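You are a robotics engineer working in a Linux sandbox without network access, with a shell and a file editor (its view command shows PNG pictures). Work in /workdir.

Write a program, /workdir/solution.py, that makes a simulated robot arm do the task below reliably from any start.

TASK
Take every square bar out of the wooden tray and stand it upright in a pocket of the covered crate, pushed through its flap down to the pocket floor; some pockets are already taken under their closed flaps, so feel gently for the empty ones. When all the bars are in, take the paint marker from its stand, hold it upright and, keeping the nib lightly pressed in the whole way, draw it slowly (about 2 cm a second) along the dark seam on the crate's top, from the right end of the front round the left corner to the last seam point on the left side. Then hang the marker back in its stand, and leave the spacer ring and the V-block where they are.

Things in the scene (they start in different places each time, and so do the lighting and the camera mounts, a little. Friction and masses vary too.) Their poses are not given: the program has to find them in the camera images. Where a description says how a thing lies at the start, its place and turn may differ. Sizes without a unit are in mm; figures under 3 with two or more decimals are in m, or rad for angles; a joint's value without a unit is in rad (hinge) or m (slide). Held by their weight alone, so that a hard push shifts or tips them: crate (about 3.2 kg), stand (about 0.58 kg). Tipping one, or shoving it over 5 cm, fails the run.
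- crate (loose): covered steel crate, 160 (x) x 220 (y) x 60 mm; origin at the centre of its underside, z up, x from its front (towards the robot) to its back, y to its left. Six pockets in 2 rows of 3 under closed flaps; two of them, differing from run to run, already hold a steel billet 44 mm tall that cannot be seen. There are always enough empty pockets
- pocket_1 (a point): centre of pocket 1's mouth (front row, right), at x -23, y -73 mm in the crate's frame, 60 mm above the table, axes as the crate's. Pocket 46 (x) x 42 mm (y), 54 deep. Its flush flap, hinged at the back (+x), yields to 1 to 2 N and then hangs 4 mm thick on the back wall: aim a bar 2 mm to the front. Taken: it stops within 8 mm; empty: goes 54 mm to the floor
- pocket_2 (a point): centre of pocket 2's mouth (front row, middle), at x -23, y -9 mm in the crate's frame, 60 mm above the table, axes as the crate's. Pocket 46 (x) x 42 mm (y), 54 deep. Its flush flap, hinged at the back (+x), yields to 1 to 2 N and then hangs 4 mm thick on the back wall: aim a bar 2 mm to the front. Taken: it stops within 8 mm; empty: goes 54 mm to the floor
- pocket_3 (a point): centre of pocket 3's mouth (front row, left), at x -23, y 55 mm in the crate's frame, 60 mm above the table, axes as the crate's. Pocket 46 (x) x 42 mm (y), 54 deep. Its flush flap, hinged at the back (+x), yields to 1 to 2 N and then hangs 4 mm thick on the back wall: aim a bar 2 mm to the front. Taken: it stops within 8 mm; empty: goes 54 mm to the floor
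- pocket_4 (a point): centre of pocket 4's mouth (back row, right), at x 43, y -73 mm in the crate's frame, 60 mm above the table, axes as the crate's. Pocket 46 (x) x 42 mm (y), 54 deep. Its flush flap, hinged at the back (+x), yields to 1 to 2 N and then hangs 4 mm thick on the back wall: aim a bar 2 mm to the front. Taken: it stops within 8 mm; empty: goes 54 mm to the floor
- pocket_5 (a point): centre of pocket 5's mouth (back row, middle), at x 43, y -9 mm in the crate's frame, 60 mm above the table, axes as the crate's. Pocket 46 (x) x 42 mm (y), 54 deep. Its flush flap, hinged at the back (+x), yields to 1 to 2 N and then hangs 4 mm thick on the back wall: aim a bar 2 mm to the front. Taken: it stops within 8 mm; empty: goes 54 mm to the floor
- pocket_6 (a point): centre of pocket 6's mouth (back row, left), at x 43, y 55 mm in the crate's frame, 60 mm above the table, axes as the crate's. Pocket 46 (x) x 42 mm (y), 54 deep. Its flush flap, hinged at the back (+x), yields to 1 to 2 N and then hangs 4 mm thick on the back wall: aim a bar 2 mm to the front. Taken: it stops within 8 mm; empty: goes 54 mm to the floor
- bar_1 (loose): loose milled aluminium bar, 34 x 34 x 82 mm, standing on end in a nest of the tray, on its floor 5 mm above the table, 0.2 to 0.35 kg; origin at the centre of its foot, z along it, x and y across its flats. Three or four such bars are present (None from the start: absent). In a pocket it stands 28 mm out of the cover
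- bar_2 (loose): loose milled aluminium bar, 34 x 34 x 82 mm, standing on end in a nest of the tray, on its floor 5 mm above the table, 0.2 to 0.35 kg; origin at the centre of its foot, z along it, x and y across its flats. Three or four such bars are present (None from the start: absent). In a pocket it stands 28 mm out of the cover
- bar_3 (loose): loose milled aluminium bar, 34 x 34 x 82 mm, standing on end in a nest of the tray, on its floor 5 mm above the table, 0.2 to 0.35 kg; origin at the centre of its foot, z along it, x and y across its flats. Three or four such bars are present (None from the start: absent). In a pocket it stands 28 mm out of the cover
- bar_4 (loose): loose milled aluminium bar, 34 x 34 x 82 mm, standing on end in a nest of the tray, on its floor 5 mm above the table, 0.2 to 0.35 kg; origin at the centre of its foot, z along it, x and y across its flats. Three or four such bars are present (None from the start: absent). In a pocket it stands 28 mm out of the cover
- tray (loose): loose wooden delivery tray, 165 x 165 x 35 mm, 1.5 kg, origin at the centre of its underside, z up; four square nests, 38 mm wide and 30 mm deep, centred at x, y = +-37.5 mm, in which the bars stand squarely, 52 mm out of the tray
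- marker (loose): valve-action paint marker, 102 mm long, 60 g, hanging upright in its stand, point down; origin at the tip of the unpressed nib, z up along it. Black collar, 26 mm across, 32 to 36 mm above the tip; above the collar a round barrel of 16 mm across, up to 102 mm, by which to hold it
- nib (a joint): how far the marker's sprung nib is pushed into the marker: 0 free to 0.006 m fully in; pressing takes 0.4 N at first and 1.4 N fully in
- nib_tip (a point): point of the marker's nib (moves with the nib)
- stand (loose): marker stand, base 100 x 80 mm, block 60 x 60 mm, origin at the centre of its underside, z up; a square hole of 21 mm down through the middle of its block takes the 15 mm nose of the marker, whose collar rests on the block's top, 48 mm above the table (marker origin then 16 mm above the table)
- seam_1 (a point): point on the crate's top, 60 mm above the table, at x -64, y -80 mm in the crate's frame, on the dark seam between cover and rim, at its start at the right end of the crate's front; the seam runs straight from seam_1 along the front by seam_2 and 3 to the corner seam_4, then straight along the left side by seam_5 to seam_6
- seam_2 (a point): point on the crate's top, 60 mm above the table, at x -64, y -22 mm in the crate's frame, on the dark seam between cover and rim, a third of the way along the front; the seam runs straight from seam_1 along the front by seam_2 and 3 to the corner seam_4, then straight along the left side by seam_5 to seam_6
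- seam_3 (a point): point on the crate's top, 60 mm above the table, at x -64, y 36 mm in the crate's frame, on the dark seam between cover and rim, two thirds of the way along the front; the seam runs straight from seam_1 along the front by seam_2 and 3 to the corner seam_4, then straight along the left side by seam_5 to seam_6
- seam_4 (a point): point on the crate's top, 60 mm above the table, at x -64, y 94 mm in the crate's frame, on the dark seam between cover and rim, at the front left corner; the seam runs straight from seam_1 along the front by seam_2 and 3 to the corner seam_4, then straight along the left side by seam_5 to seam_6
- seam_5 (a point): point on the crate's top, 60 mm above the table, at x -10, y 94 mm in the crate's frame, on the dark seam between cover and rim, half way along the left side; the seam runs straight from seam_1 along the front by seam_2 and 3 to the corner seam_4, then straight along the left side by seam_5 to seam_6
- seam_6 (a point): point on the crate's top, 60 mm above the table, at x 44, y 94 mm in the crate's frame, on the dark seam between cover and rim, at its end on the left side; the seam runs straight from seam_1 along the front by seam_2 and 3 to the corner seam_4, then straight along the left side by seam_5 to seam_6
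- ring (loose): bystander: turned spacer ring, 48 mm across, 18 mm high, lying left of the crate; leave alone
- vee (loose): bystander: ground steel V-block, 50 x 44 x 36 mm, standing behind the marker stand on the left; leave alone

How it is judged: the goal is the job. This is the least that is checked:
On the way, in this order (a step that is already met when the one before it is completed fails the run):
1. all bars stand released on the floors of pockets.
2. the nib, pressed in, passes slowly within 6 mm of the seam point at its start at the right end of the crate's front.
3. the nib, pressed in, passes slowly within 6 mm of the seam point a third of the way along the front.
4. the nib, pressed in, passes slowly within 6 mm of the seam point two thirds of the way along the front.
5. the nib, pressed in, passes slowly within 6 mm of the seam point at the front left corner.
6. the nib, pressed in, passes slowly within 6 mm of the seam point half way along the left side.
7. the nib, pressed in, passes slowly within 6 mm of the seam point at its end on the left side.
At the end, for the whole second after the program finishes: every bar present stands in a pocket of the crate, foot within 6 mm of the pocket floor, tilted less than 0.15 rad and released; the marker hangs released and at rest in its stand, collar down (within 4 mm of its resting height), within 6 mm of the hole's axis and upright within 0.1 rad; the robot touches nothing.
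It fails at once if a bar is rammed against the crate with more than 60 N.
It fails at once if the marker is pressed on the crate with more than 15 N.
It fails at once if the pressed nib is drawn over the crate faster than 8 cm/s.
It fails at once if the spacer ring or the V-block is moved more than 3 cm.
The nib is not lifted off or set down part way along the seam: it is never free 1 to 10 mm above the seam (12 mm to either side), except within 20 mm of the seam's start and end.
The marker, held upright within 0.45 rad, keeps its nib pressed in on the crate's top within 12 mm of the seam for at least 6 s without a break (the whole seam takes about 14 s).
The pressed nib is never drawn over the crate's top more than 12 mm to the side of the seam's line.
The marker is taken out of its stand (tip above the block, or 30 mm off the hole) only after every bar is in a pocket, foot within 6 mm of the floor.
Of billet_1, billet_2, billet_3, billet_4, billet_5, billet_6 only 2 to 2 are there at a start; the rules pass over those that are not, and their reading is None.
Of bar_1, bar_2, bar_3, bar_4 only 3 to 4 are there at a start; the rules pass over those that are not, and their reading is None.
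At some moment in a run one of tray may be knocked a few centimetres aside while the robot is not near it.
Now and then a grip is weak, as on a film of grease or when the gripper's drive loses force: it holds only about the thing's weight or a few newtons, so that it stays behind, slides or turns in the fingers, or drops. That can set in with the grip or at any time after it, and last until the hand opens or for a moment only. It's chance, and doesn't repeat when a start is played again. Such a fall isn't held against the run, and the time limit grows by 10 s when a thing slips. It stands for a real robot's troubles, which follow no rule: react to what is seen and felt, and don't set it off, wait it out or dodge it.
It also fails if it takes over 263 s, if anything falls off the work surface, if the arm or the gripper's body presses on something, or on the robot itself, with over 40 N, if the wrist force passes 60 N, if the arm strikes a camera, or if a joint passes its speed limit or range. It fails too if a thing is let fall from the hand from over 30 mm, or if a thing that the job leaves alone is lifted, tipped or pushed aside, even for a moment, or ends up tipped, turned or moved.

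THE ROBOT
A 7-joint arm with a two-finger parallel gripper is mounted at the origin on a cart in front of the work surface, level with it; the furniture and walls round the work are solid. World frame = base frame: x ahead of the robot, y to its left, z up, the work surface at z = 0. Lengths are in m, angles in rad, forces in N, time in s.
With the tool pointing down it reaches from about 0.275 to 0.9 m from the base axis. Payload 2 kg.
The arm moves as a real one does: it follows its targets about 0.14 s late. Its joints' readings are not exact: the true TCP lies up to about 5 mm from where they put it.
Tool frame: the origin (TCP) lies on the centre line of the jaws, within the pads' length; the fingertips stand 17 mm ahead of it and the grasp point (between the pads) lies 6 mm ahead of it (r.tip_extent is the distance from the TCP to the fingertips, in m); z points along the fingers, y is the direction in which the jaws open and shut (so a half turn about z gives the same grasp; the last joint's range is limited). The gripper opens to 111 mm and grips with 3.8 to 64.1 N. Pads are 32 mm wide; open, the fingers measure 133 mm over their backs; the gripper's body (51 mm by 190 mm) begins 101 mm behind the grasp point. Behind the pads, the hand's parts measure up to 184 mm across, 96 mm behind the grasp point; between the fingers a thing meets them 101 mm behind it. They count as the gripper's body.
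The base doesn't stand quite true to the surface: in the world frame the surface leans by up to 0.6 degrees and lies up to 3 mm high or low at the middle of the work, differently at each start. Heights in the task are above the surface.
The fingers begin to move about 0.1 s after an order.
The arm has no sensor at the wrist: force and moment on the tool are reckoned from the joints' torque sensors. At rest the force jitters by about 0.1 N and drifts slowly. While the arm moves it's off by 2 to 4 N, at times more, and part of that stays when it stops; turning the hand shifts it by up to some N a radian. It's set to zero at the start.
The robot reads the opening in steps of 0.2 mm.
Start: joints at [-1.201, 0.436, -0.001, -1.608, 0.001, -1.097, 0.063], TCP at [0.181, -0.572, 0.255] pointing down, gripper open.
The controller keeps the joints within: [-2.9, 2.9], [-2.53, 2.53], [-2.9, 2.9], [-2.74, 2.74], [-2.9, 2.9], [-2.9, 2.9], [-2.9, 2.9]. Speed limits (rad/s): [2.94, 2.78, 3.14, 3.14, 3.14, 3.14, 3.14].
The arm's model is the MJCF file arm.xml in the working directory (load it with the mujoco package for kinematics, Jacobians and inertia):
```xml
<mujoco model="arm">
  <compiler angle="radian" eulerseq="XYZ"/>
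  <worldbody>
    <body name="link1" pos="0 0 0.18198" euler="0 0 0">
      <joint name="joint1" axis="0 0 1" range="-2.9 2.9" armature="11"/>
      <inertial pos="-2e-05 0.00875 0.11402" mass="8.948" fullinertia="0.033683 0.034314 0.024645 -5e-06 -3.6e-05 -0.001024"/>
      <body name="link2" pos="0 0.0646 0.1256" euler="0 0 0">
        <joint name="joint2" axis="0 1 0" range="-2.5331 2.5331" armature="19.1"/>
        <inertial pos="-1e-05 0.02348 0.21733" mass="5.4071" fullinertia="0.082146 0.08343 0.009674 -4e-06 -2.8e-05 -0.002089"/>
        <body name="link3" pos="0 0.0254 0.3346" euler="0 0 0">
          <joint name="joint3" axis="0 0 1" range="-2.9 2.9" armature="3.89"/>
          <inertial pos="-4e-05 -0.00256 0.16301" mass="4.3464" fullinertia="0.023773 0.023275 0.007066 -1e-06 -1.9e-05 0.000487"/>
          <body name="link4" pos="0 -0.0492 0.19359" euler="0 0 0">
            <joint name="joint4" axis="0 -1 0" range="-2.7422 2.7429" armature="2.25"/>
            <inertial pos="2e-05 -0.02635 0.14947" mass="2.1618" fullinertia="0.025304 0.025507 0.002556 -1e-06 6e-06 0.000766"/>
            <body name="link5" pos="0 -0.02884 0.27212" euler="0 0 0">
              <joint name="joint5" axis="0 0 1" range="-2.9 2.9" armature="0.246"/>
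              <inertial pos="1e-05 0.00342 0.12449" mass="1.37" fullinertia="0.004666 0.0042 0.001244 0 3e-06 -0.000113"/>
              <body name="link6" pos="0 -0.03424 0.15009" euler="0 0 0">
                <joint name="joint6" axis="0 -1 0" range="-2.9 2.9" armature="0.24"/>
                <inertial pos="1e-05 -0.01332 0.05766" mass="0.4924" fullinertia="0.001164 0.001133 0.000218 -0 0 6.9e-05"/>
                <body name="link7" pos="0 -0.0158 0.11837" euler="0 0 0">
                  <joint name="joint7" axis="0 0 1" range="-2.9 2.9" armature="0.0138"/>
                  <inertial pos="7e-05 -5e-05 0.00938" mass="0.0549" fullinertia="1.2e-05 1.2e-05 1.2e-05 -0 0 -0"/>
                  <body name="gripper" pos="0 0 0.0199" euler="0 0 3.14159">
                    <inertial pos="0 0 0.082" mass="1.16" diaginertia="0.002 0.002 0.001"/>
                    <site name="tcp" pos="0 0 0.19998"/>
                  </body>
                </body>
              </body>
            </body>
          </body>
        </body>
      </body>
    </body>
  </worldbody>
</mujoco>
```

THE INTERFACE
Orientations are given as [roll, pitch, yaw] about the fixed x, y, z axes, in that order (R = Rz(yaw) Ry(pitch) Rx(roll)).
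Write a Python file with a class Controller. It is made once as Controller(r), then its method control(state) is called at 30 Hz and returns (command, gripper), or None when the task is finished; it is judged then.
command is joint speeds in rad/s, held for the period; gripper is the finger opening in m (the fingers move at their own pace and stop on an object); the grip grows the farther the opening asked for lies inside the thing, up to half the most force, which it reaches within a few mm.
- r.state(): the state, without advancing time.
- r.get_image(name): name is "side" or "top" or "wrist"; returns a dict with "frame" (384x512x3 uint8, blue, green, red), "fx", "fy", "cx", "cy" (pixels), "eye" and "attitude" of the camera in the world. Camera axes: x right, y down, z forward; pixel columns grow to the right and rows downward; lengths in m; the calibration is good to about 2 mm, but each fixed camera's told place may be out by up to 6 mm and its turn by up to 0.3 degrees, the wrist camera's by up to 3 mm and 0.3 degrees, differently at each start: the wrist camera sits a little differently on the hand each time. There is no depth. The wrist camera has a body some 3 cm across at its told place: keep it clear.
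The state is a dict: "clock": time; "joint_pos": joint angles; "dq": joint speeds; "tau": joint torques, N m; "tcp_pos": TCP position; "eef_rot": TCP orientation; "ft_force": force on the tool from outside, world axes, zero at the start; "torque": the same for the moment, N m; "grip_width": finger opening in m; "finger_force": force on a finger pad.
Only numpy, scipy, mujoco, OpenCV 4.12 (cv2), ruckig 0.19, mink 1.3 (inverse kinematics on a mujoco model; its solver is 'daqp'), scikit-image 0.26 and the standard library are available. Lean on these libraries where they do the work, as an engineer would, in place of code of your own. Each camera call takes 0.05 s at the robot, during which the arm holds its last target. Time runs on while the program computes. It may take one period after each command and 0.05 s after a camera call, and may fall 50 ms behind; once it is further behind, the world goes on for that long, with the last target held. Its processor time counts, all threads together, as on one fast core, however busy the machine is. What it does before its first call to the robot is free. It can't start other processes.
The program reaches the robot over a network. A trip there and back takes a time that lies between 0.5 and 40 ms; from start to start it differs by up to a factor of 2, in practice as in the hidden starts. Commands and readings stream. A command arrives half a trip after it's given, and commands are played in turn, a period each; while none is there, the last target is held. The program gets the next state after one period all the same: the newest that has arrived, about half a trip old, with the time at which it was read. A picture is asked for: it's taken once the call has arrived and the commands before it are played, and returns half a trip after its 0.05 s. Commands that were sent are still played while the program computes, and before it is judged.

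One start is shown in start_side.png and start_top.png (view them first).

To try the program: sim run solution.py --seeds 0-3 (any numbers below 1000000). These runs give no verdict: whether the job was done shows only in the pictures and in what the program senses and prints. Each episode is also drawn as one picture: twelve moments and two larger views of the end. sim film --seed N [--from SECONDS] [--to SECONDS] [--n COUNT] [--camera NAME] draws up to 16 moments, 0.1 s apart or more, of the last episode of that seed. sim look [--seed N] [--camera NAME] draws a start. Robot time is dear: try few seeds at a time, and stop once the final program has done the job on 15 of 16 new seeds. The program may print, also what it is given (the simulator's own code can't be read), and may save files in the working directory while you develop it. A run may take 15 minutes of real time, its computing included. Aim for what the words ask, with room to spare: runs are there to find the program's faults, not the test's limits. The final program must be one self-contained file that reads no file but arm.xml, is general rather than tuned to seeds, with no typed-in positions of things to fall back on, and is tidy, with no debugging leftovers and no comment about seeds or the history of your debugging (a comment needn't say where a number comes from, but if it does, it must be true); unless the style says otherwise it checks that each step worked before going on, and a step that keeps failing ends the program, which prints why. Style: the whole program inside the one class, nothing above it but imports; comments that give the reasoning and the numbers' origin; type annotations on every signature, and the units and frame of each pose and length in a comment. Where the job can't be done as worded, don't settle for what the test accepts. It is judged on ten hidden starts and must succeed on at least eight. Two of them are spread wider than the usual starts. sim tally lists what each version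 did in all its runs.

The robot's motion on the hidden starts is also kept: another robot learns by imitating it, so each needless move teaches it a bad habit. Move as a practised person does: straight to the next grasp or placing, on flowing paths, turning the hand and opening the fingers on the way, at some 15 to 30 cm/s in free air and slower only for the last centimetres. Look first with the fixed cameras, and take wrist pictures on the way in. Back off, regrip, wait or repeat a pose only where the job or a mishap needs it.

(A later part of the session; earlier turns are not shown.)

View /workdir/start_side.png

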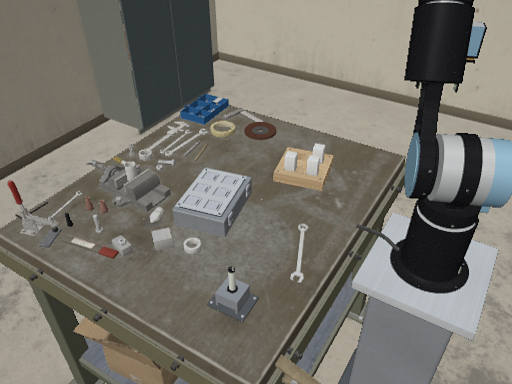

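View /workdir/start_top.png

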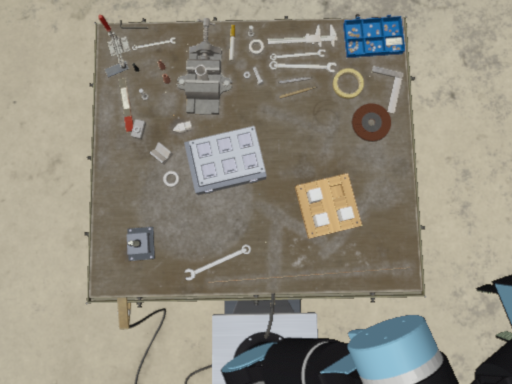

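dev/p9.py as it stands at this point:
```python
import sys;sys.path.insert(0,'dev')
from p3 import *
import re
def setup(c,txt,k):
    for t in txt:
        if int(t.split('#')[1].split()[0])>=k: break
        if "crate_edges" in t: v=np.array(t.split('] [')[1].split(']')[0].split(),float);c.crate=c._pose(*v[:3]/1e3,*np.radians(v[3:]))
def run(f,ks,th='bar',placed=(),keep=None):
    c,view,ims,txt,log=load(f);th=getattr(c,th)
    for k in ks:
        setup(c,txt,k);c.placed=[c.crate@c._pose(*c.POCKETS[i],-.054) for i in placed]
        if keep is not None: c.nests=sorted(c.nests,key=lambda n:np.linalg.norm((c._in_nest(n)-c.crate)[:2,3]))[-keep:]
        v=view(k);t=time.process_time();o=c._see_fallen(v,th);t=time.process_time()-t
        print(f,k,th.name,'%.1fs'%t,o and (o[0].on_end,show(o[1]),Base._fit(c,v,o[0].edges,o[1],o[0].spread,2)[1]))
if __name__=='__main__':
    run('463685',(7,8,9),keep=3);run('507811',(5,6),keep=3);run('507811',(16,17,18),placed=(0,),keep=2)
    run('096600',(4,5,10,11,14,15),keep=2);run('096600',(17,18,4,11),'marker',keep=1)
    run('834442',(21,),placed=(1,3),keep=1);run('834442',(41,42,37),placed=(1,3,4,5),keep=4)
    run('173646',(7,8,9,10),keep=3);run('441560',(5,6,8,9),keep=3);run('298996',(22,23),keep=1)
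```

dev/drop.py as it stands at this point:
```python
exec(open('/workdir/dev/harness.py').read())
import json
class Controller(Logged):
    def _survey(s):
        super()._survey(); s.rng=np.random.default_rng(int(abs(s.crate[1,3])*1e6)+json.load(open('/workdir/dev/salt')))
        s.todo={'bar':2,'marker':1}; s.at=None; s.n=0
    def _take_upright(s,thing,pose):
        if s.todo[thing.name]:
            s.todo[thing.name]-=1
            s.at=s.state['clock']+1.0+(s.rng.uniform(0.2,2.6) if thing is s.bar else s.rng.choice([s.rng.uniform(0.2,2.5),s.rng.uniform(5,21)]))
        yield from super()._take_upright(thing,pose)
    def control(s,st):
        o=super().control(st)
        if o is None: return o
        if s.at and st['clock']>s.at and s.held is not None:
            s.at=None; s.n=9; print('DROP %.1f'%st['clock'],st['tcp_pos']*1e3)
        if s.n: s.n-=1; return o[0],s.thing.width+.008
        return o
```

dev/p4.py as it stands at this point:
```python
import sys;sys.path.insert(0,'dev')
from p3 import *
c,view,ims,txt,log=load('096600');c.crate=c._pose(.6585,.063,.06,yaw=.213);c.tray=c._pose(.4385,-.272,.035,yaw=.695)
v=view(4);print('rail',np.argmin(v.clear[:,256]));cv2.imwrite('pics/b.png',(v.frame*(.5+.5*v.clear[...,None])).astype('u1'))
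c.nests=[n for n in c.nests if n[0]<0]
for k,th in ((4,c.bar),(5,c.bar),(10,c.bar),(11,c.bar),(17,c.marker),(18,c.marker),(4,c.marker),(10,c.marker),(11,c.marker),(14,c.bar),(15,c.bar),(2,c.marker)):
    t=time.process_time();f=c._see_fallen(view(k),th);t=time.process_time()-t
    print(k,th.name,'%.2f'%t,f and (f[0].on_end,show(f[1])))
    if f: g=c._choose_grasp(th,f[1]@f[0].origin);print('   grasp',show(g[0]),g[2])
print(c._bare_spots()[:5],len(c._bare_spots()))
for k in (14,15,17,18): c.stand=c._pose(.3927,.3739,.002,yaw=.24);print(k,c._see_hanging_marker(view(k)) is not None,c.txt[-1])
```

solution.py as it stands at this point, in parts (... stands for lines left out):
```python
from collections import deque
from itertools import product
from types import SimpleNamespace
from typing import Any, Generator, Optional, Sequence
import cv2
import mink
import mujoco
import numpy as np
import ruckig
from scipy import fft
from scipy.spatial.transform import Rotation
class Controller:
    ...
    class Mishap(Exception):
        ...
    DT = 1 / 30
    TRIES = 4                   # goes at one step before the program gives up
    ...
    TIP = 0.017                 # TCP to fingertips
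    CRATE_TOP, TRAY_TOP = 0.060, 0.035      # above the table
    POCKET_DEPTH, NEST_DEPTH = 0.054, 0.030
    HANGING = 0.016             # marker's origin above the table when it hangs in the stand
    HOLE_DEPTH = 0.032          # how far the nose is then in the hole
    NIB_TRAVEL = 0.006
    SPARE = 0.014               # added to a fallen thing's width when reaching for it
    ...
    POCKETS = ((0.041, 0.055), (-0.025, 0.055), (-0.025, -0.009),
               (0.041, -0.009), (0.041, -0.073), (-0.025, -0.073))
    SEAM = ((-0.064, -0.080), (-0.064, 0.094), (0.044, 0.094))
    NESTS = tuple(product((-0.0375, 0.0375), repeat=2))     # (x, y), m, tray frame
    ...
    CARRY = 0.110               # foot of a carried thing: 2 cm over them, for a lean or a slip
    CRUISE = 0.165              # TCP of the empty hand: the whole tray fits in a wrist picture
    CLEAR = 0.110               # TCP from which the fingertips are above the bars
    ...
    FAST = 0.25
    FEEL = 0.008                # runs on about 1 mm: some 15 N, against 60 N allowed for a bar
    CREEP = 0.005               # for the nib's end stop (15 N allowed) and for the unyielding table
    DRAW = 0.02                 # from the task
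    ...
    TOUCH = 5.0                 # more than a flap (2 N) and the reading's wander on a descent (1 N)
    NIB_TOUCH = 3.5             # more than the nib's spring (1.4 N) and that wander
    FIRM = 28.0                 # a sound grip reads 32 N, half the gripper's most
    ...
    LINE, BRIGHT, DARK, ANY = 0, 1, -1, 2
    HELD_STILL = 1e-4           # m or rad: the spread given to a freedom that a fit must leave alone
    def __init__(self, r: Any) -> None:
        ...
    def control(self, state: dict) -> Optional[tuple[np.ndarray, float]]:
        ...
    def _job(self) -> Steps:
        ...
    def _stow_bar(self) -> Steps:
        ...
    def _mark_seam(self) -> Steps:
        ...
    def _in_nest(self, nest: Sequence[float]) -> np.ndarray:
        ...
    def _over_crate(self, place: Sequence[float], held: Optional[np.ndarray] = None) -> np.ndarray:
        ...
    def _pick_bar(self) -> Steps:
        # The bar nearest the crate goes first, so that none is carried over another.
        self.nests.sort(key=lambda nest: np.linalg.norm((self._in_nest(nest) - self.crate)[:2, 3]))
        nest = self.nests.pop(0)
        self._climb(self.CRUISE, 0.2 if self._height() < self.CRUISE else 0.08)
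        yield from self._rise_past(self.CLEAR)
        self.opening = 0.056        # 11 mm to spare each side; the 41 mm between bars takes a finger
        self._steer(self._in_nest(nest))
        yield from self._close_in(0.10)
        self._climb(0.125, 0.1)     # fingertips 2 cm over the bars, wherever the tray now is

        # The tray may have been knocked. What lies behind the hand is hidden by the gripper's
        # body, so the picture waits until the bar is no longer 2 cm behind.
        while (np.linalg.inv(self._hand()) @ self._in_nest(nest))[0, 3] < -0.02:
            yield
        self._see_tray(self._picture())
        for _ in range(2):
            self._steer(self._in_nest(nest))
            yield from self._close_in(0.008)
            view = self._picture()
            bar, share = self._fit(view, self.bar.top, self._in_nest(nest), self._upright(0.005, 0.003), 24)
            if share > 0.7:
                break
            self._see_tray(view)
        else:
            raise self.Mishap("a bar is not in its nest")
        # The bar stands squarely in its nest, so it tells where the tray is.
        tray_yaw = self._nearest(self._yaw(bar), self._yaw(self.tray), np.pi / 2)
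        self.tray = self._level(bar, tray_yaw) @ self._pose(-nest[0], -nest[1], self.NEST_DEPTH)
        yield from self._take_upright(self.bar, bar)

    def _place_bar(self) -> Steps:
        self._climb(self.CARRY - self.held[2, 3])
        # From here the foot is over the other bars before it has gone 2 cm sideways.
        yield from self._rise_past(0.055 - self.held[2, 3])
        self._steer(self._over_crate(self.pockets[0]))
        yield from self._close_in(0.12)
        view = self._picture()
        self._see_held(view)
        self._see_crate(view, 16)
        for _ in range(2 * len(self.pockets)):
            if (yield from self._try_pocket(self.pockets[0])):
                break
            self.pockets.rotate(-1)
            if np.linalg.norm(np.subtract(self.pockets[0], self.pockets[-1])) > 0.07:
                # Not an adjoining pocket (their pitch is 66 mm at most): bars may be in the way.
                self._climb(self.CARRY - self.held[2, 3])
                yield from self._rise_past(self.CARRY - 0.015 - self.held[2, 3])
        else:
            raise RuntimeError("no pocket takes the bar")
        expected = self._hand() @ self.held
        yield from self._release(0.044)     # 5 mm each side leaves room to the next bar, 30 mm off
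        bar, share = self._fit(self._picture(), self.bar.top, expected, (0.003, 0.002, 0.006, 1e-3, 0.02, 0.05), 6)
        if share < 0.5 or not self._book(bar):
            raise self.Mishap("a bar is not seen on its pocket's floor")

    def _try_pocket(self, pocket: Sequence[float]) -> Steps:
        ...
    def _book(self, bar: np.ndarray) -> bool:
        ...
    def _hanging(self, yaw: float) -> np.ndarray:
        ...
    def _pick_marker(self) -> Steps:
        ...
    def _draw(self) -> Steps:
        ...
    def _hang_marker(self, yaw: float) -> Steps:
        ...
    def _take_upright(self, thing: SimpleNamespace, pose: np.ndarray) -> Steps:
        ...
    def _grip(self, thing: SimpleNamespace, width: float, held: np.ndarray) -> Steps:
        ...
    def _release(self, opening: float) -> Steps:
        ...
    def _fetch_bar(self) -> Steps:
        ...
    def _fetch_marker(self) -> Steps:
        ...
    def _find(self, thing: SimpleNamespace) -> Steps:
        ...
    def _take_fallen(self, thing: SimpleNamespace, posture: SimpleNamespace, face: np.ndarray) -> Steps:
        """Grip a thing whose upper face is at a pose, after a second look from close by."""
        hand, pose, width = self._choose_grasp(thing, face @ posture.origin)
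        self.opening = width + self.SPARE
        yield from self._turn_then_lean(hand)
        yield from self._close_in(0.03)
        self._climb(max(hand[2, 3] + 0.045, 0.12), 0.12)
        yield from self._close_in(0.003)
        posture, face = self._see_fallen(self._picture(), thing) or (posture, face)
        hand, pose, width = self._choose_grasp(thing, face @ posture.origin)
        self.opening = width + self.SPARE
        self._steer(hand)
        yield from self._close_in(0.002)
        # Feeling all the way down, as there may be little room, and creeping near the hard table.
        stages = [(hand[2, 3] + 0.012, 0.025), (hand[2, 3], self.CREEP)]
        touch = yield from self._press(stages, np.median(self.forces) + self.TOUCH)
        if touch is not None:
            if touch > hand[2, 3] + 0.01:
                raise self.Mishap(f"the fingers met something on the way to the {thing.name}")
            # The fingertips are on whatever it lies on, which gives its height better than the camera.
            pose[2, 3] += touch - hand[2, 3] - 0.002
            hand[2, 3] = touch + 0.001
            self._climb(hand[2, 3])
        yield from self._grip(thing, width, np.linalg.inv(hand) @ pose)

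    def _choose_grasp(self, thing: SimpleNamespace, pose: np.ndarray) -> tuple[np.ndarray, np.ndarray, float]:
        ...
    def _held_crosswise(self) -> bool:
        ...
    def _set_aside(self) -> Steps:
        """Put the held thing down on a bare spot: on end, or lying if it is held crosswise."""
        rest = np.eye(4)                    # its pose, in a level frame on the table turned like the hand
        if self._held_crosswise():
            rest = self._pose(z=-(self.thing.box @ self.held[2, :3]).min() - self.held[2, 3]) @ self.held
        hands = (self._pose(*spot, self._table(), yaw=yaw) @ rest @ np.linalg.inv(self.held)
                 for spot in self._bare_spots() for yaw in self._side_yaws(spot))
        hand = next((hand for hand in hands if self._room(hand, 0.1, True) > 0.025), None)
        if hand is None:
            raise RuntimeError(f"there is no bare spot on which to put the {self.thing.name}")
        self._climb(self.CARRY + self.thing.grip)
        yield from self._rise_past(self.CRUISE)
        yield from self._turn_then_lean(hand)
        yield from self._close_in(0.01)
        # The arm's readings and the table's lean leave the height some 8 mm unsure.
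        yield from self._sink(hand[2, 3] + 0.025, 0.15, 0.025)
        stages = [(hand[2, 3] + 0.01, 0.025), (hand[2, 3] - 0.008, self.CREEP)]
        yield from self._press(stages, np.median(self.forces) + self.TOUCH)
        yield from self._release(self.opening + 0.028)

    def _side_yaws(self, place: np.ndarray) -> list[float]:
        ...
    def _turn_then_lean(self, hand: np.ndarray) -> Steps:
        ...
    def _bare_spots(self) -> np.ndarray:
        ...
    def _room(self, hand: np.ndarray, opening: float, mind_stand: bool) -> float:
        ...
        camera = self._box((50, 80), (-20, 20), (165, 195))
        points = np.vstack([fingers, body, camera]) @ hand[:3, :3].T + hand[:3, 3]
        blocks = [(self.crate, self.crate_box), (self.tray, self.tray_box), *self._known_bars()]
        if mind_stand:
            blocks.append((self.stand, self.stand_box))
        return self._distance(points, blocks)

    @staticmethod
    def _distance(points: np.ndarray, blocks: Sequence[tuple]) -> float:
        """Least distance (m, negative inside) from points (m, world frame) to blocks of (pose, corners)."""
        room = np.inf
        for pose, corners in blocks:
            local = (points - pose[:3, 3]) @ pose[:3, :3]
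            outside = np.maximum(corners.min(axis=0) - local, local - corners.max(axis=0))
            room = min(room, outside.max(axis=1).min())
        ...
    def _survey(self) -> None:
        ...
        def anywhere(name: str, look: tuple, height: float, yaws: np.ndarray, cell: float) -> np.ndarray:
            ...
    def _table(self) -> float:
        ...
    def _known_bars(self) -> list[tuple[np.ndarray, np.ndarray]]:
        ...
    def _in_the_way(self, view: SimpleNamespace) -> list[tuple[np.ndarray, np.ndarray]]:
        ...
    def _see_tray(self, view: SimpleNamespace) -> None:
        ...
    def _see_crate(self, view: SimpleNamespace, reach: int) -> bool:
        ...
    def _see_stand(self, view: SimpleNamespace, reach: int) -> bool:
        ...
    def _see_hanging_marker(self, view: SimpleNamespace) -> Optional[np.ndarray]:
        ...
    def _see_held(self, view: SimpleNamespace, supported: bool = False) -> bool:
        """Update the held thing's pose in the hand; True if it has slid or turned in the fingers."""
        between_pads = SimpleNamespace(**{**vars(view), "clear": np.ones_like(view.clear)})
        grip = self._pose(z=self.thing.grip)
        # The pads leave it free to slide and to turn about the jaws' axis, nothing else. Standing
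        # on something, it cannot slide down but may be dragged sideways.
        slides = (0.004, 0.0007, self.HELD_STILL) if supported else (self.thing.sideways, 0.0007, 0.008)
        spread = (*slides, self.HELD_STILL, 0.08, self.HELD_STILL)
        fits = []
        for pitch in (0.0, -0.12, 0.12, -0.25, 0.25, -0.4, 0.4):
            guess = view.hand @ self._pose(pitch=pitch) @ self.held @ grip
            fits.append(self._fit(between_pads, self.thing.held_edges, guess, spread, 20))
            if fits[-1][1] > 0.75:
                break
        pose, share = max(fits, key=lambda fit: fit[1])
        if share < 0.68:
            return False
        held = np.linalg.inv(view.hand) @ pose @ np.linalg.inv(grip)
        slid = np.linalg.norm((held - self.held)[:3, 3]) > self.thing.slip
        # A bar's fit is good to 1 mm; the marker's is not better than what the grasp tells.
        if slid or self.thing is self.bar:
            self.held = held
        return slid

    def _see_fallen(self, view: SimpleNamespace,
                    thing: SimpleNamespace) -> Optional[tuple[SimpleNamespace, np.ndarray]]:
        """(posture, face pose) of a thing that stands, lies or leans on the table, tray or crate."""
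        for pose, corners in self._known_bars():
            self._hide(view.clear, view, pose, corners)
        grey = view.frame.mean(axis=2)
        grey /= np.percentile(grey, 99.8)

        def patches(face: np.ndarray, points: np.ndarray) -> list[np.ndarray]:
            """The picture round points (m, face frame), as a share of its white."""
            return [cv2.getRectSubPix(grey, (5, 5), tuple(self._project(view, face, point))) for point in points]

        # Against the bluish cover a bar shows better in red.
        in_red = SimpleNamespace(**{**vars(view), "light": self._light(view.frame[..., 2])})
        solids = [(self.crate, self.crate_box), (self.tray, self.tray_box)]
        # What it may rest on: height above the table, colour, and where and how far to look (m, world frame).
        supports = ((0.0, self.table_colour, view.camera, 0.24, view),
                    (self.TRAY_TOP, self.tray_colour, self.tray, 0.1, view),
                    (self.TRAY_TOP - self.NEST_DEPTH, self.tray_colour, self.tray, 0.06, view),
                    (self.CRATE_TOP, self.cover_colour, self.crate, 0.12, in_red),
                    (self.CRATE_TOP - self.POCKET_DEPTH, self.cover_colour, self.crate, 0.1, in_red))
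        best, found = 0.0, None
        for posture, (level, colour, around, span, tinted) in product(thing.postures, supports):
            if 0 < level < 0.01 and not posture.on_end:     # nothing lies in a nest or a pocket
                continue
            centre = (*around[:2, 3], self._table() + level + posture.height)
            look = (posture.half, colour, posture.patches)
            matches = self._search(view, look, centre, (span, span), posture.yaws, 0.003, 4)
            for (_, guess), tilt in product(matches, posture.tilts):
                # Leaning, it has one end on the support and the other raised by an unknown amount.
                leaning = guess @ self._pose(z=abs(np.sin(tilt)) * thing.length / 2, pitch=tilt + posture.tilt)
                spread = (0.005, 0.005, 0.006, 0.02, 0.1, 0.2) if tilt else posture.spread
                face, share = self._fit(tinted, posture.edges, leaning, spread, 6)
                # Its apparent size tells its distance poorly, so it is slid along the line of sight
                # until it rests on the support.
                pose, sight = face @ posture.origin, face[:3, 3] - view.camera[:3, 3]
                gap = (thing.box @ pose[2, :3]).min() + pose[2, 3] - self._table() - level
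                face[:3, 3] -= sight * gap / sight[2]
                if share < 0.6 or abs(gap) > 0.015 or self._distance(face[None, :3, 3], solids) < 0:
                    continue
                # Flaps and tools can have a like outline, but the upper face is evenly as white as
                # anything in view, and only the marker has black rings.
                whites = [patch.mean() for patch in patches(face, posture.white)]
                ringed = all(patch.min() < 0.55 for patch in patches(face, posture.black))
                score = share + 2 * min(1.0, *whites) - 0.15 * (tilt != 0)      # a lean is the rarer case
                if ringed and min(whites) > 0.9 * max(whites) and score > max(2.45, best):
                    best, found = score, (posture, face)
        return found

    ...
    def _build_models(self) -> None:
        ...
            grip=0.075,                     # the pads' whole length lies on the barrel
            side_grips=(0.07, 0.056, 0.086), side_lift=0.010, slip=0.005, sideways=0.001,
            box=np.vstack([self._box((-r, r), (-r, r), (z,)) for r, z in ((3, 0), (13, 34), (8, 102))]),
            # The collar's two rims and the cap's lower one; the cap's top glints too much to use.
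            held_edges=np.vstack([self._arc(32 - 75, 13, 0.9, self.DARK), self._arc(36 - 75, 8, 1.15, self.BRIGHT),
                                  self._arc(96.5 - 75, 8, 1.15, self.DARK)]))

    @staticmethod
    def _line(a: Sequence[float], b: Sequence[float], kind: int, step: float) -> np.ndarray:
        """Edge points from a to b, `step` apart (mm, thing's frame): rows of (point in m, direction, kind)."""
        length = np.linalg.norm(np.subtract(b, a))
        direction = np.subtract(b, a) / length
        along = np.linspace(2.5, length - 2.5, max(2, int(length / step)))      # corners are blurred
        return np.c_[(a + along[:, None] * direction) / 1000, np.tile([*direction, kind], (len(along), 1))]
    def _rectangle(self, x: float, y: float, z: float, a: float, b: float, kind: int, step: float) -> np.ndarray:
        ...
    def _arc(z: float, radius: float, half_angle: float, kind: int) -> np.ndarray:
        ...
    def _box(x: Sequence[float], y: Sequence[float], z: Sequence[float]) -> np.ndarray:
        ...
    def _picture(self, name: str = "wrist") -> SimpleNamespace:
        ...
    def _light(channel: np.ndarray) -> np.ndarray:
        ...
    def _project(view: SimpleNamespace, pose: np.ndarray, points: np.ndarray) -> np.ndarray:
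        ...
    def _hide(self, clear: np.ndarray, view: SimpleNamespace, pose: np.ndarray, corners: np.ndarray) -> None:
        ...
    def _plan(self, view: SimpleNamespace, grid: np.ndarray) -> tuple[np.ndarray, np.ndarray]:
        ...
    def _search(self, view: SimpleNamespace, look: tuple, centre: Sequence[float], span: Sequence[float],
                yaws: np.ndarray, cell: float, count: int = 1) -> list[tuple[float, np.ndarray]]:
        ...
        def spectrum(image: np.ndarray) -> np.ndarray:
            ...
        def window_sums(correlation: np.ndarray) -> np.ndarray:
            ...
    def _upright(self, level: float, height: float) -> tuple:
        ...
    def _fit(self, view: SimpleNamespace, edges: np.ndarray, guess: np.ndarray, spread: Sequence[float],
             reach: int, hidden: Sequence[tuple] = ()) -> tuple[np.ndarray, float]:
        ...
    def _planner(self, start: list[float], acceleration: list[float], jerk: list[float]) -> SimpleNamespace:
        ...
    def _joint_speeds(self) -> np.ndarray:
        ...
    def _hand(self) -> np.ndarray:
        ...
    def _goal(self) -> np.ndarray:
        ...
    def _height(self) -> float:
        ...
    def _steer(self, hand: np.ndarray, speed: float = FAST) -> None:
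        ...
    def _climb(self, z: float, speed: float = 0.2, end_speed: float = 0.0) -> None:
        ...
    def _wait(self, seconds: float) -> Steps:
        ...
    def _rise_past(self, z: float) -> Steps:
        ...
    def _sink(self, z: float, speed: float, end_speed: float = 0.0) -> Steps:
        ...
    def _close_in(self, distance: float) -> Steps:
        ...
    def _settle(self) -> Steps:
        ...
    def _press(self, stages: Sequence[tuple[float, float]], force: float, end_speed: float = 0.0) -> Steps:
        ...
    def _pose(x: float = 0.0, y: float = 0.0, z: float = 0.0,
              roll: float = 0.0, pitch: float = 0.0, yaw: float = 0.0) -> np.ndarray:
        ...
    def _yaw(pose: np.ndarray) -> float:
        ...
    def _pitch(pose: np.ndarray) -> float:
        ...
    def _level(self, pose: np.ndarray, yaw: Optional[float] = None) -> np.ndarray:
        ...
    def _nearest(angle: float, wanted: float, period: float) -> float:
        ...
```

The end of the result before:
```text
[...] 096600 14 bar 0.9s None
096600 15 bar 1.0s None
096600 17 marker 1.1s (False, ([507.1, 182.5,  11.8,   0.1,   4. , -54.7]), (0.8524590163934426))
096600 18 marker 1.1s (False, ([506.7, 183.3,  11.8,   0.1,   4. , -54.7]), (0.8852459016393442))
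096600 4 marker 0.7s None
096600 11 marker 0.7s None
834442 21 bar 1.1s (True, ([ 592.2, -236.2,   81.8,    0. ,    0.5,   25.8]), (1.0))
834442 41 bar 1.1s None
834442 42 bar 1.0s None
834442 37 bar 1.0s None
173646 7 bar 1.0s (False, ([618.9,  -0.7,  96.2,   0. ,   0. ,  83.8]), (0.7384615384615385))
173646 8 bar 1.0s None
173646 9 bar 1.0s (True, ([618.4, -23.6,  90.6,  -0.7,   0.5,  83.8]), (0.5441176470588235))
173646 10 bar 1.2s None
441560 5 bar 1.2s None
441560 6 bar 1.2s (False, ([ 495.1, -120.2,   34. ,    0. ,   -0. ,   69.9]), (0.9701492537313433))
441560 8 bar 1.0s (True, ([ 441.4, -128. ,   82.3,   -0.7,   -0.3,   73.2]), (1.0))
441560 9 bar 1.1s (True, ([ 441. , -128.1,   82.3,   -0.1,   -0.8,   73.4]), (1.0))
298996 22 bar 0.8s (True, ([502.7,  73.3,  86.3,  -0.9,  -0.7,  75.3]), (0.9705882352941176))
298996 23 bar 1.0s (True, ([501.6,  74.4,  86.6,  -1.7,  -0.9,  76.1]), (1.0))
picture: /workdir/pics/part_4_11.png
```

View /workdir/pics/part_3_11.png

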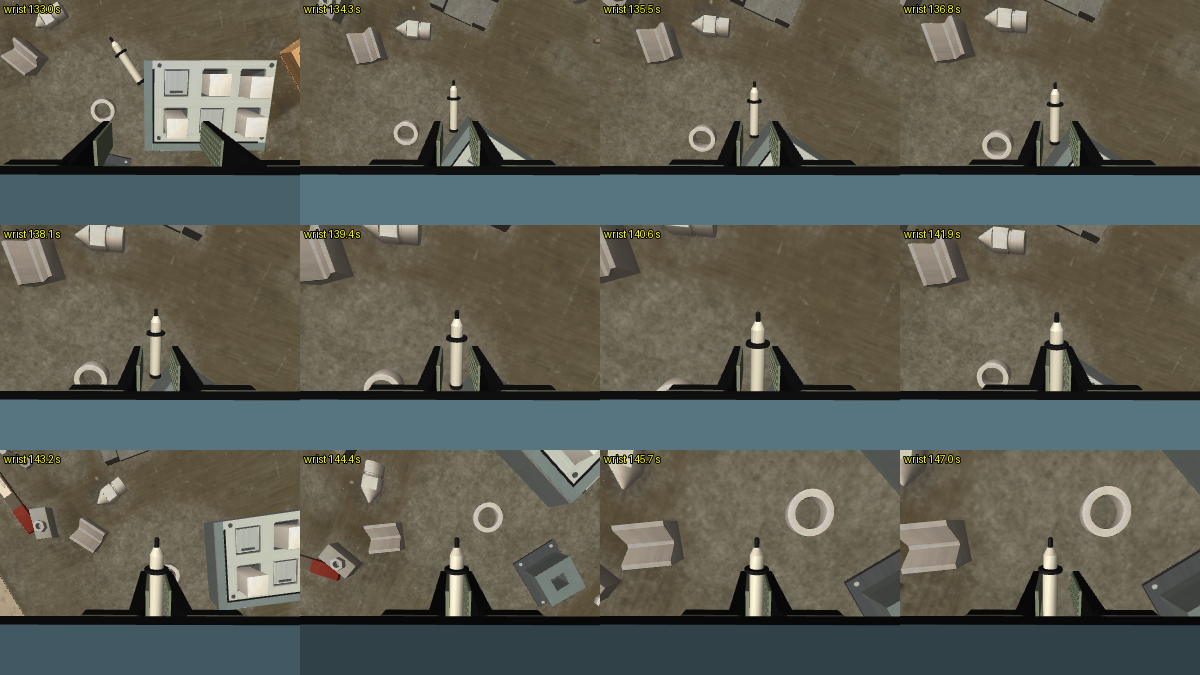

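```bash
cd /workdir; cat > dev/p10.py <<'E'
import sys;sys.path.insert(0,'dev')
from p9 import *
o=[]
for f,ks,T in (('173646',(7,8,9,10),(.619,-.0005,.0962,83.8)),('463685',(8,),(.619,-.0005,.0962,83.8)),('441560',(5,),(.495,-.120,.034,69.9)),('096600',(10,),(.674,.0654,.094,14.3))):
    c,view,ims,txt,log=load(f);P=c.bar.postures[1]
    for k in ks:
        setup(c,txt,k);v=view(k);g=c._pose(*T[:3],yaw=np.radians(T[3]));F=v.frame;grey=F.mean(2);grey/=np.percentile(grey,99.8);r=[]
        for ch in (F[...,0],F[...,2],(F[...,2]+1.5*(F[...,2]-F[...,0])).clip(0,400)):
            v.light=c._light(ch);face,q=Base._fit(c,v,P.edges,g,P.spread,6);r.append(round(q,2))
        w=[cv2.getRectSubPix(grey,(5,5),tuple(c._project(v,face,p))).mean() for p in P.white]
        m=c._search(v,(P.half,c.cover_colour if T[2]>.05 else c.table_colour,P.patches),(*c.crate[:2,3],T[2]),(.12,.12) if T[2]>.05 else (.24,.24),P.yaws,.003,4)
        print(f,k,r,show(face),'%.2f %.2f'%(min(w),max(w)),[('%.2f'%s,show(p)[[0,1,5]]) for s,p in m])
        p=c._project(v,g,np.zeros(3));o.append(cv2.resize(cv2.getRectSubPix(ims[k]['frame'],(160,160),tuple(p)),None,fx=3,fy=3))
o.append(o[0]*0);cv2.imwrite('pics/b.png',np.vstack([np.hstack(o[:4]),np.hstack(o[4:8])]))
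E
python dev/p10.py | sed 's/np.float64//g;s/array//g'
```

View /workdir/pics/b.png

```text
173646 7 [(0.75), (0.85), (0.92)] [619.   -0.5  96.1   0.    0.   83.8] 0.98 1.00 [('0.46', ([617.5,   0.2,  88. ])), ('0.39', ([563.5, -92.8, 176. ])), ('0.39', ([641.5, -80.8,  80. ])), ('0.30', ([641.5,  48.2, 176. ]))]
173646 8 [(0.38), (0.45), (0.78)] [621.4   0.9  94.6  -0.    0.   83.8] 0.98 1.00 [('0.45', ([617.5,   3.2,  80. ])), ('0.29', ([554.5, -32.8,  80. ])), ('0.28', ([644.5, -50.8,  80. ])), ('0.26', ([563.5,  18.2,  80. ]))]
173646 9 [(0.42), (0.76), (0.96)] [621.   -0.1  95.6  -0.   -0.   83.8] 0.98 1.00 [('0.41', ([614.5,   0.2,  80. ])), ('0.33', ([635.5, -92.8,  80. ])), ('0.29', ([ 563.5, -101.8,  168. ])), ('0.26', ([644.5, -41.8,  80. ]))]
173646 10 [(0.39), (0.5), (0.89)] [620.8  -0.4  96.2  -0.   -0.   83.8] 0.98 1.00 [('0.46', ([617.5,   3.2,  80. ])), ('0.36', ([623.5,  54.2,  88. ])), ('0.33', ([635.5, -92.8,  80. ])), ('0.29', ([ 557.5, -101.8,  168. ]))]
463685 8 [(0.55), (0.61), (0.79)] [619.4   0.6  96.4   0.   -0.   84.1] 0.99 1.00 [('0.50', ([617.5,   3.2,  80. ])), ('0.33', ([599.5, -50.8,  56. ])), ('0.33', ([641.5, -83.8,  80. ])), ('0.32', ([563.5,  36.2,  80. ]))]
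441560 5 [(0.87), (0.89), (0.91)] [ 494.4 -120.7   33.5    0.    -0.    69.8] 0.19 1.01 [('0.57', ([ 495.7, -121.2,   72. ])), ('0.48', ([495.7, 124.8, 168. ])), ('0.45', ([576.7,  52.8,  80. ])), ('0.44', ([558.7, 115.8, 176. ]))]
096600 10 [(0.92), (0.99), (1.0)] [674.   65.4  94.3  -0.   -0.   14.3] 0.98 1.00 [('0.71', ([672.2,  64.9,  16. ])), ('0.51', ([579.2, -16.1, 104. ])), ('0.36', ([750.2, 190.9, 136. ])), ('0.24', ([654.2, -22.1,  16. ]))]
```

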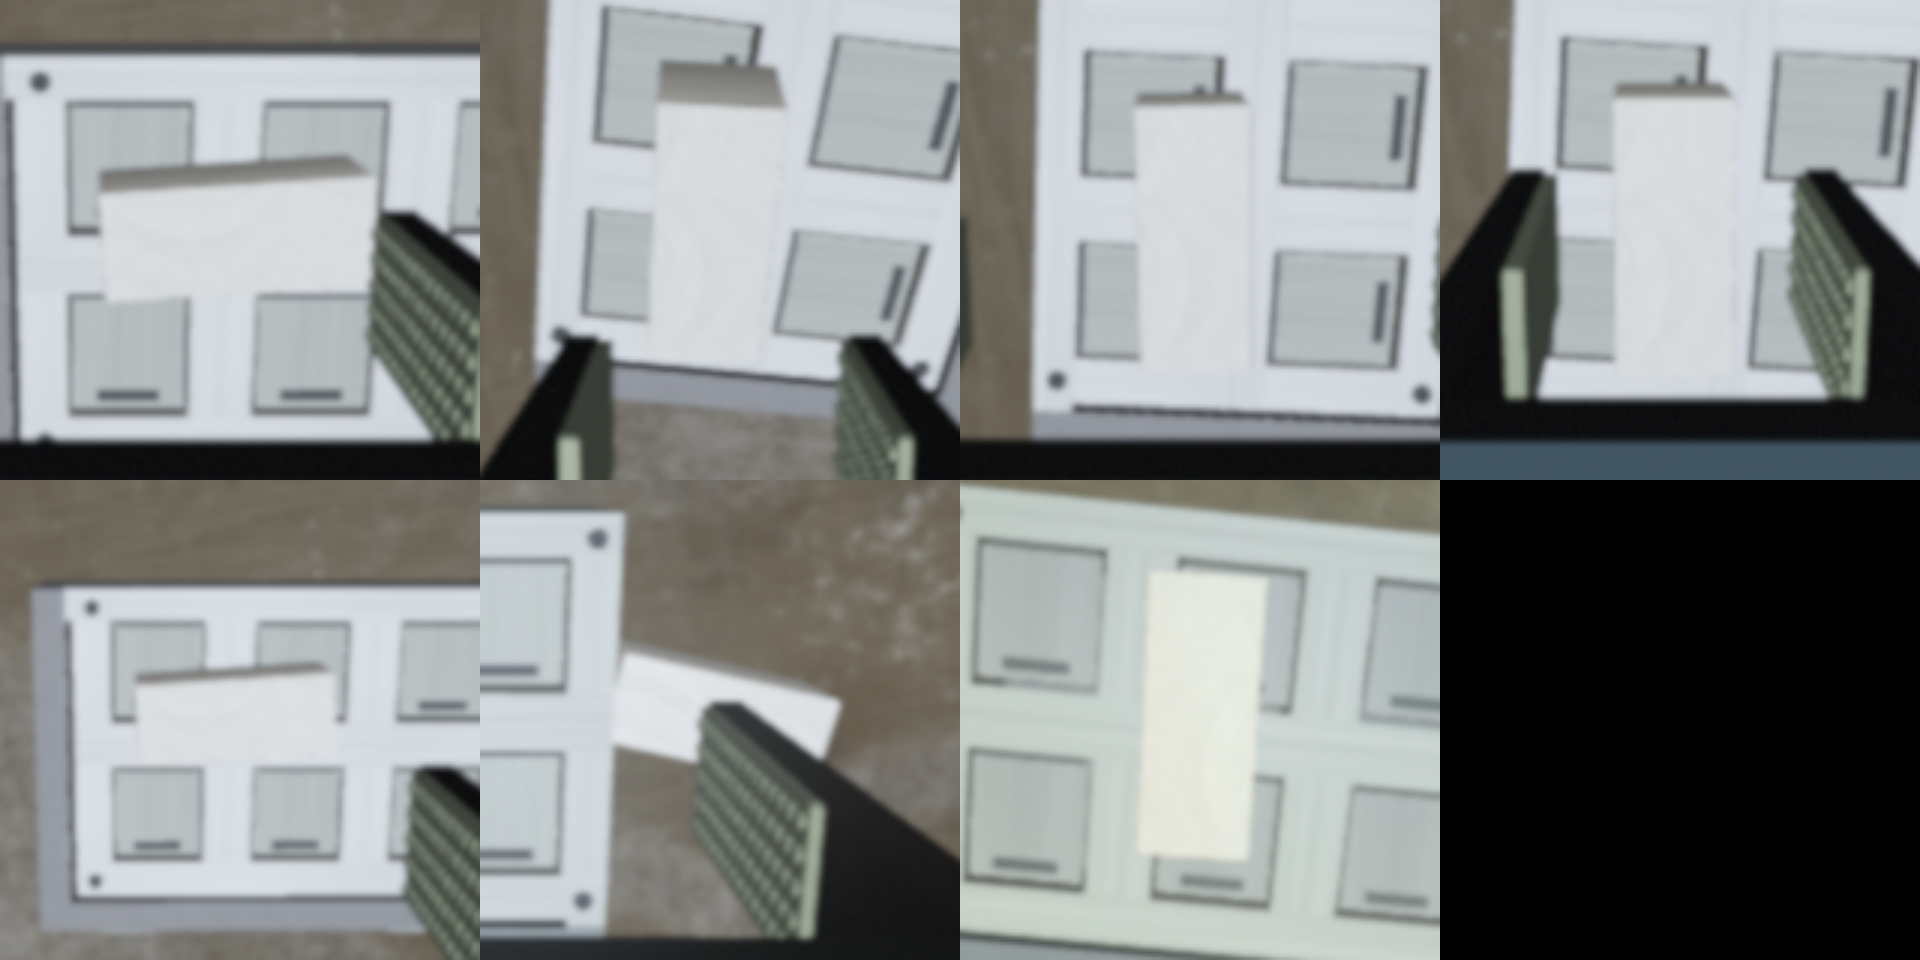

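```bash
cd /workdir; python - <<'E'
exec(open('dev/ed.py').read())
between("        # Against the bluish cover","        solids =","        warm = self._warm(view)\n")
s=s.replace("0.12, in_red)","0.12, warm)").replace("0.1, in_red)","0.1, warm)")
rep("    @staticmethod\n    def _project(",'''    def _warm(self, view: SimpleNamespace) -> SimpleNamespace:
        """The view in a light that favours warm colours: it parts a white bar from the bluish cover."""
        blue, _, red = cv2.split(view.frame)
        return SimpleNamespace(**{**vars(view), "light": self._light((2.5 * red - 1.5 * blue).clip(0))})

    @staticmethod
    def _project(''')
rep('''            """The picture round points (m, face frame), as a share of its white."""
            return [cv2.getRectSubPix(grey, (5, 5), tuple(self._project(view, face, point))) for point in points]
''','''            """The picture, as a share of its white, round those points (m, face frame) that are seen."""
            pixels = [tuple(self._project(view, face, point)) for point in points]
            return [cv2.getRectSubPix(grey, (5, 5), pixel) for pixel in pixels
                    if cv2.getRectSubPix(view.clear, (1, 1), pixel).all()]
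''')
rep("                ringed = all(","                if len(whites) < 0.6 * len(posture.white):\n                    continue\n                ringed = all(")
between("        bar, share = self._fit(self._picture(), self.bar.top, expected","            raise self.Mishap(\"a bar is not seen on",'''        view = self._picture()
        spread = (0.003, 0.002, 0.006, 0.01, 0.02, 0.05)
        fits = (self._fit(tinted, self.bar.top, expected, spread, 8) for tinted in (view, self._warm(view)))
        if not any(share > 0.55 and self._book(bar) for bar, share in fits):
''')
between("        for pitch in (0.0, -0.12","        pose, share = max(fits",'''        for pitch, warm in product((0.0, -0.12, 0.12, -0.25, 0.25, -0.4, 0.4), (False, True)):
            if warm and (pitch or self.thing is self.marker):
                continue
            guess = view.hand @ self._pose(pitch=pitch) @ self.held @ grip
            tinted = self._warm(between_pads) if warm else between_pads
            fits.append(self._fit(tinted, self.thing.held_edges, guess, spread, 20))
            if fits[-1][1] > 0.75:
                break
''')
rep('''        yield from self._press(stages, np.median(self.forces) + self.TOUCH)
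        yield from self._release(self.opening''','''        yield from self._press(stages, np.median(self.forces) + self.TOUCH)
        self._climb(self.state["tcp_pos"][2] + 0.001)       # the fingertips may be on the table too
        yield from self._wait(0.2)
        yield from self._release(self.opening''')
save()
E
python dev/p9.py | sed 's/np.float64//;s/array//' | cut -c1-90; sim run dev/drop.py --seeds 11-12; sim run dev/drop.py --seeds 14-15
```

```text
463685 7 bar 1.1s (False, ([619. ,  -0.5,  96.2,   0. ,   0. ,  83.8]), (0.753846153846153
463685 8 bar 1.0s (False, ([619.3,   0.6,  96.2,   0. ,  -0. ,  84.1]), (0.526315789473684
463685 9 bar 1.2s (False, ([619.2,  -0.3,  96.2,   0. ,  -0. ,  83.8]), (0.868421052631579
507811 5 bar 1.0s (True, ([ 489.3, -173.7,   82.2,   -0.2,   -0.4,   78.8]), (1.0))
507811 6 bar 1.0s (True, ([ 490.8, -175.3,   82.7,   -1.6,    0.8,   78.9]), (1.0))
507811 16 bar 1.1s (True, ([488.9,  95.3,  89.1,   1.1,  -0.3,  82.1]), (0.838235294117647
507811 17 bar 1.1s (True, ([489.4,  96.1,  89.1,  -0.8,   0.5,  81.8]), (0.823529411764705
507811 18 bar 1.2s (True, ([489.3,  95. ,  89.4,  -1.9,   0.5,  82.4]), (1.0))
096600 4 bar 1.2s (False, ([559.4, -25.3,  34. ,   0. ,  -0. , 106.1]), (1.0))
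096600 5 bar 1.0s (False, ([559.6, -24.6,  34. ,   0. ,  -0. , 106.2]), (1.0))
096600 10 bar 1.2s (False, ([674.1,  65.4,  94. ,  -0. ,  -0. ,  14.3]), (0.92105263157894
096600 11 bar 1.1s (False, ([674. ,  66.3,  94. ,  -0. ,  -0. ,  14.3]), (0.94736842105263
096600 14 bar 1.2s None
096600 15 bar 1.2s None
096600 17 marker 1.3s (False, ([507.1, 182.5,  11.8,   0.1,   4. , -54.7]), (0.85245901639
096600 18 marker 1.2s (False, ([506.7, 183.3,  11.8,   0.1,   4. , -54.7]), (0.88524590163
096600 4 marker 1.0s None
096600 11 marker 1.2s None
834442 21 bar 1.3s (True, ([ 592.2, -236.2,   81.8,    0. ,    0.5,   25.8]), (1.0))
834442 41 bar 1.5s None
834442 42 bar 1.2s None
834442 37 bar 0.9s None
173646 7 bar 1.3s (False, ([619. ,  -0.5,  96.2,   0. ,   0. ,  83.8]), (0.753846153846153
173646 8 bar 1.2s (False, ([621.4,   0. ,  96.2,  -0. ,  -0. ,  83.8]), (0.394736842105263
173646 9 bar 1.3s (True, ([618.4, -23.4,  90.5,  -0.7,   0.3,  83.9]), (0.5441176470588235
173646 10 bar 1.2s (True, ([618.2, -23.5,  90.7,   0.3,   1.5,  83.6]), (0.411764705882352
441560 5 bar 1.2s None
441560 6 bar 1.3s (False, ([ 495.1, -120.2,   34. ,    0. ,   -0. ,   69.9]), (0.970149253
441560 8 bar 1.3s (True, ([ 441.4, -128. ,   82.3,   -0.7,   -0.3,   73.2]), (1.0))
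441560 9 bar 1.2s (True, ([ 441. , -128.1,   82.3,   -0.1,   -0.8,   73.4]), (1.0))
298996 22 bar 1.2s (False, ([412.7,  97.9,  31.9,   0. ,   0. ,  45.7]), (0.96923076923076
298996 23 bar 1.2s (False, ([412.3,  97.9,  31.9,  -0. ,   0. ,  45.5]), (1.0))
seed 11: ran (210.91 s, 4.22 s of it while the program computed)
  peaks (forces smoothed over 0.04 s; joint_speed as a share of its limit): {'wrist_N': 42.33, 'joint_speed': 0.7}
  printed:
    DROP 5.1 [559.9 -36.8 189.5]
    At 5.7 s the bar slipped out of the fingers.
    DROP 50.3 [491.1 -26.1 188.7]
    At 50.9 s the bar slipped out of the fingers.
    At 63.9 s the bar slipped out of the fingers.
    At 91.3 s the bar slipped out of the fingers.
    DROP 141.8 [511.9 110.1 129. ]
    At 142.4 s the marker slipped out of the fingers.
    /workdir/data/r_220602610.pkl
    Done: 4 bars stand in the crate, the seam is drawn, the marker is back.
    /workdir/data/r_220602610.pkl
seed 12: ran (157.9 s, 3.06 s of it while the program computed)
  peaks (forces smoothed over 0.04 s; joint_speed as a share of its limit): {'wrist_N': 14.33, 'joint_speed': 0.52}
  printed:
    DROP 5.2 [629.1  14.5 187.4]
    At 5.8 s the bar slipped out of the fingers.
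    DROP 43.0 [574.8 -87.8 188.1]
    At 43.6 s the bar slipped out of the fingers.
    DROP 103.9 [535.3  32.6 185.4]
    At 104.4 s the marker slipped out of the fingers.
    Done: 4 bars stand in the crate, the seam is drawn, the marker is back.
    /workdir/data/r_220511792.pkl
seed 11 drawn, picture: /workdir/pics/film_28_11.png
seed 12 drawn, picture: /workdir/pics/film_28_12.png
2 run
seed 14: ran (139.75 s, 2.31 s of it while the program computed)
  peaks (forces smoothed over 0.04 s; joint_speed as a share of its limit): {'wrist_N': 43.45, 'joint_speed': 0.65}
  printed:
    At 3.4 s the grip on the bar gives way.
    DROP 3.8 [ 438.  -244.5  152.6]
    At 4.3 s the bar slipped out of the fingers.
    DROP 21.4 [ 502.4 -279.   155.3]
    At 22.0 s the bar slipped out of the fingers.
    DROP 72.2 [508.9   7.7 186.8]
    At 72.6 s the grip on the marker is weak.
    At 72.7 s the marker slipped out of the fingers.
    /workdir/data/r_221018570.pkl
    Done: 3 bars stand in the crate, the seam is drawn, the marker is back.
    /workdir/data/r_221018570.pkl
seed 15: ran (72.37 s, 1.83 s of it while the program computed)
  peaks (forces smoothed over 0.04 s; joint_speed as a share of its limit): {'wrist_N': 19.06, 'joint_speed': 0.2}
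  printed:
    DROP 3.5 [ 396.7 -261.1  119.9]
    At 4.0 s the bar slipped out of the fingers.
    DROP 33.1 [ 470.7 -239.6  190.5]
    At 33.7 s the bar slipped out of the fingers.
    DROP 69.1 [411.2 225.4 186.2]
    At 69.7 s the marker slipped out of the fingers.
    Stopped: the marker lies so that the fingers cannot get at it.
    /workdir/data/r_220986508.pkl
seed 14 drawn, picture: /workdir/pics/film_30_14.png
seed 15 drawn, picture: /workdir/pics/film_30_15.png
2 run
```

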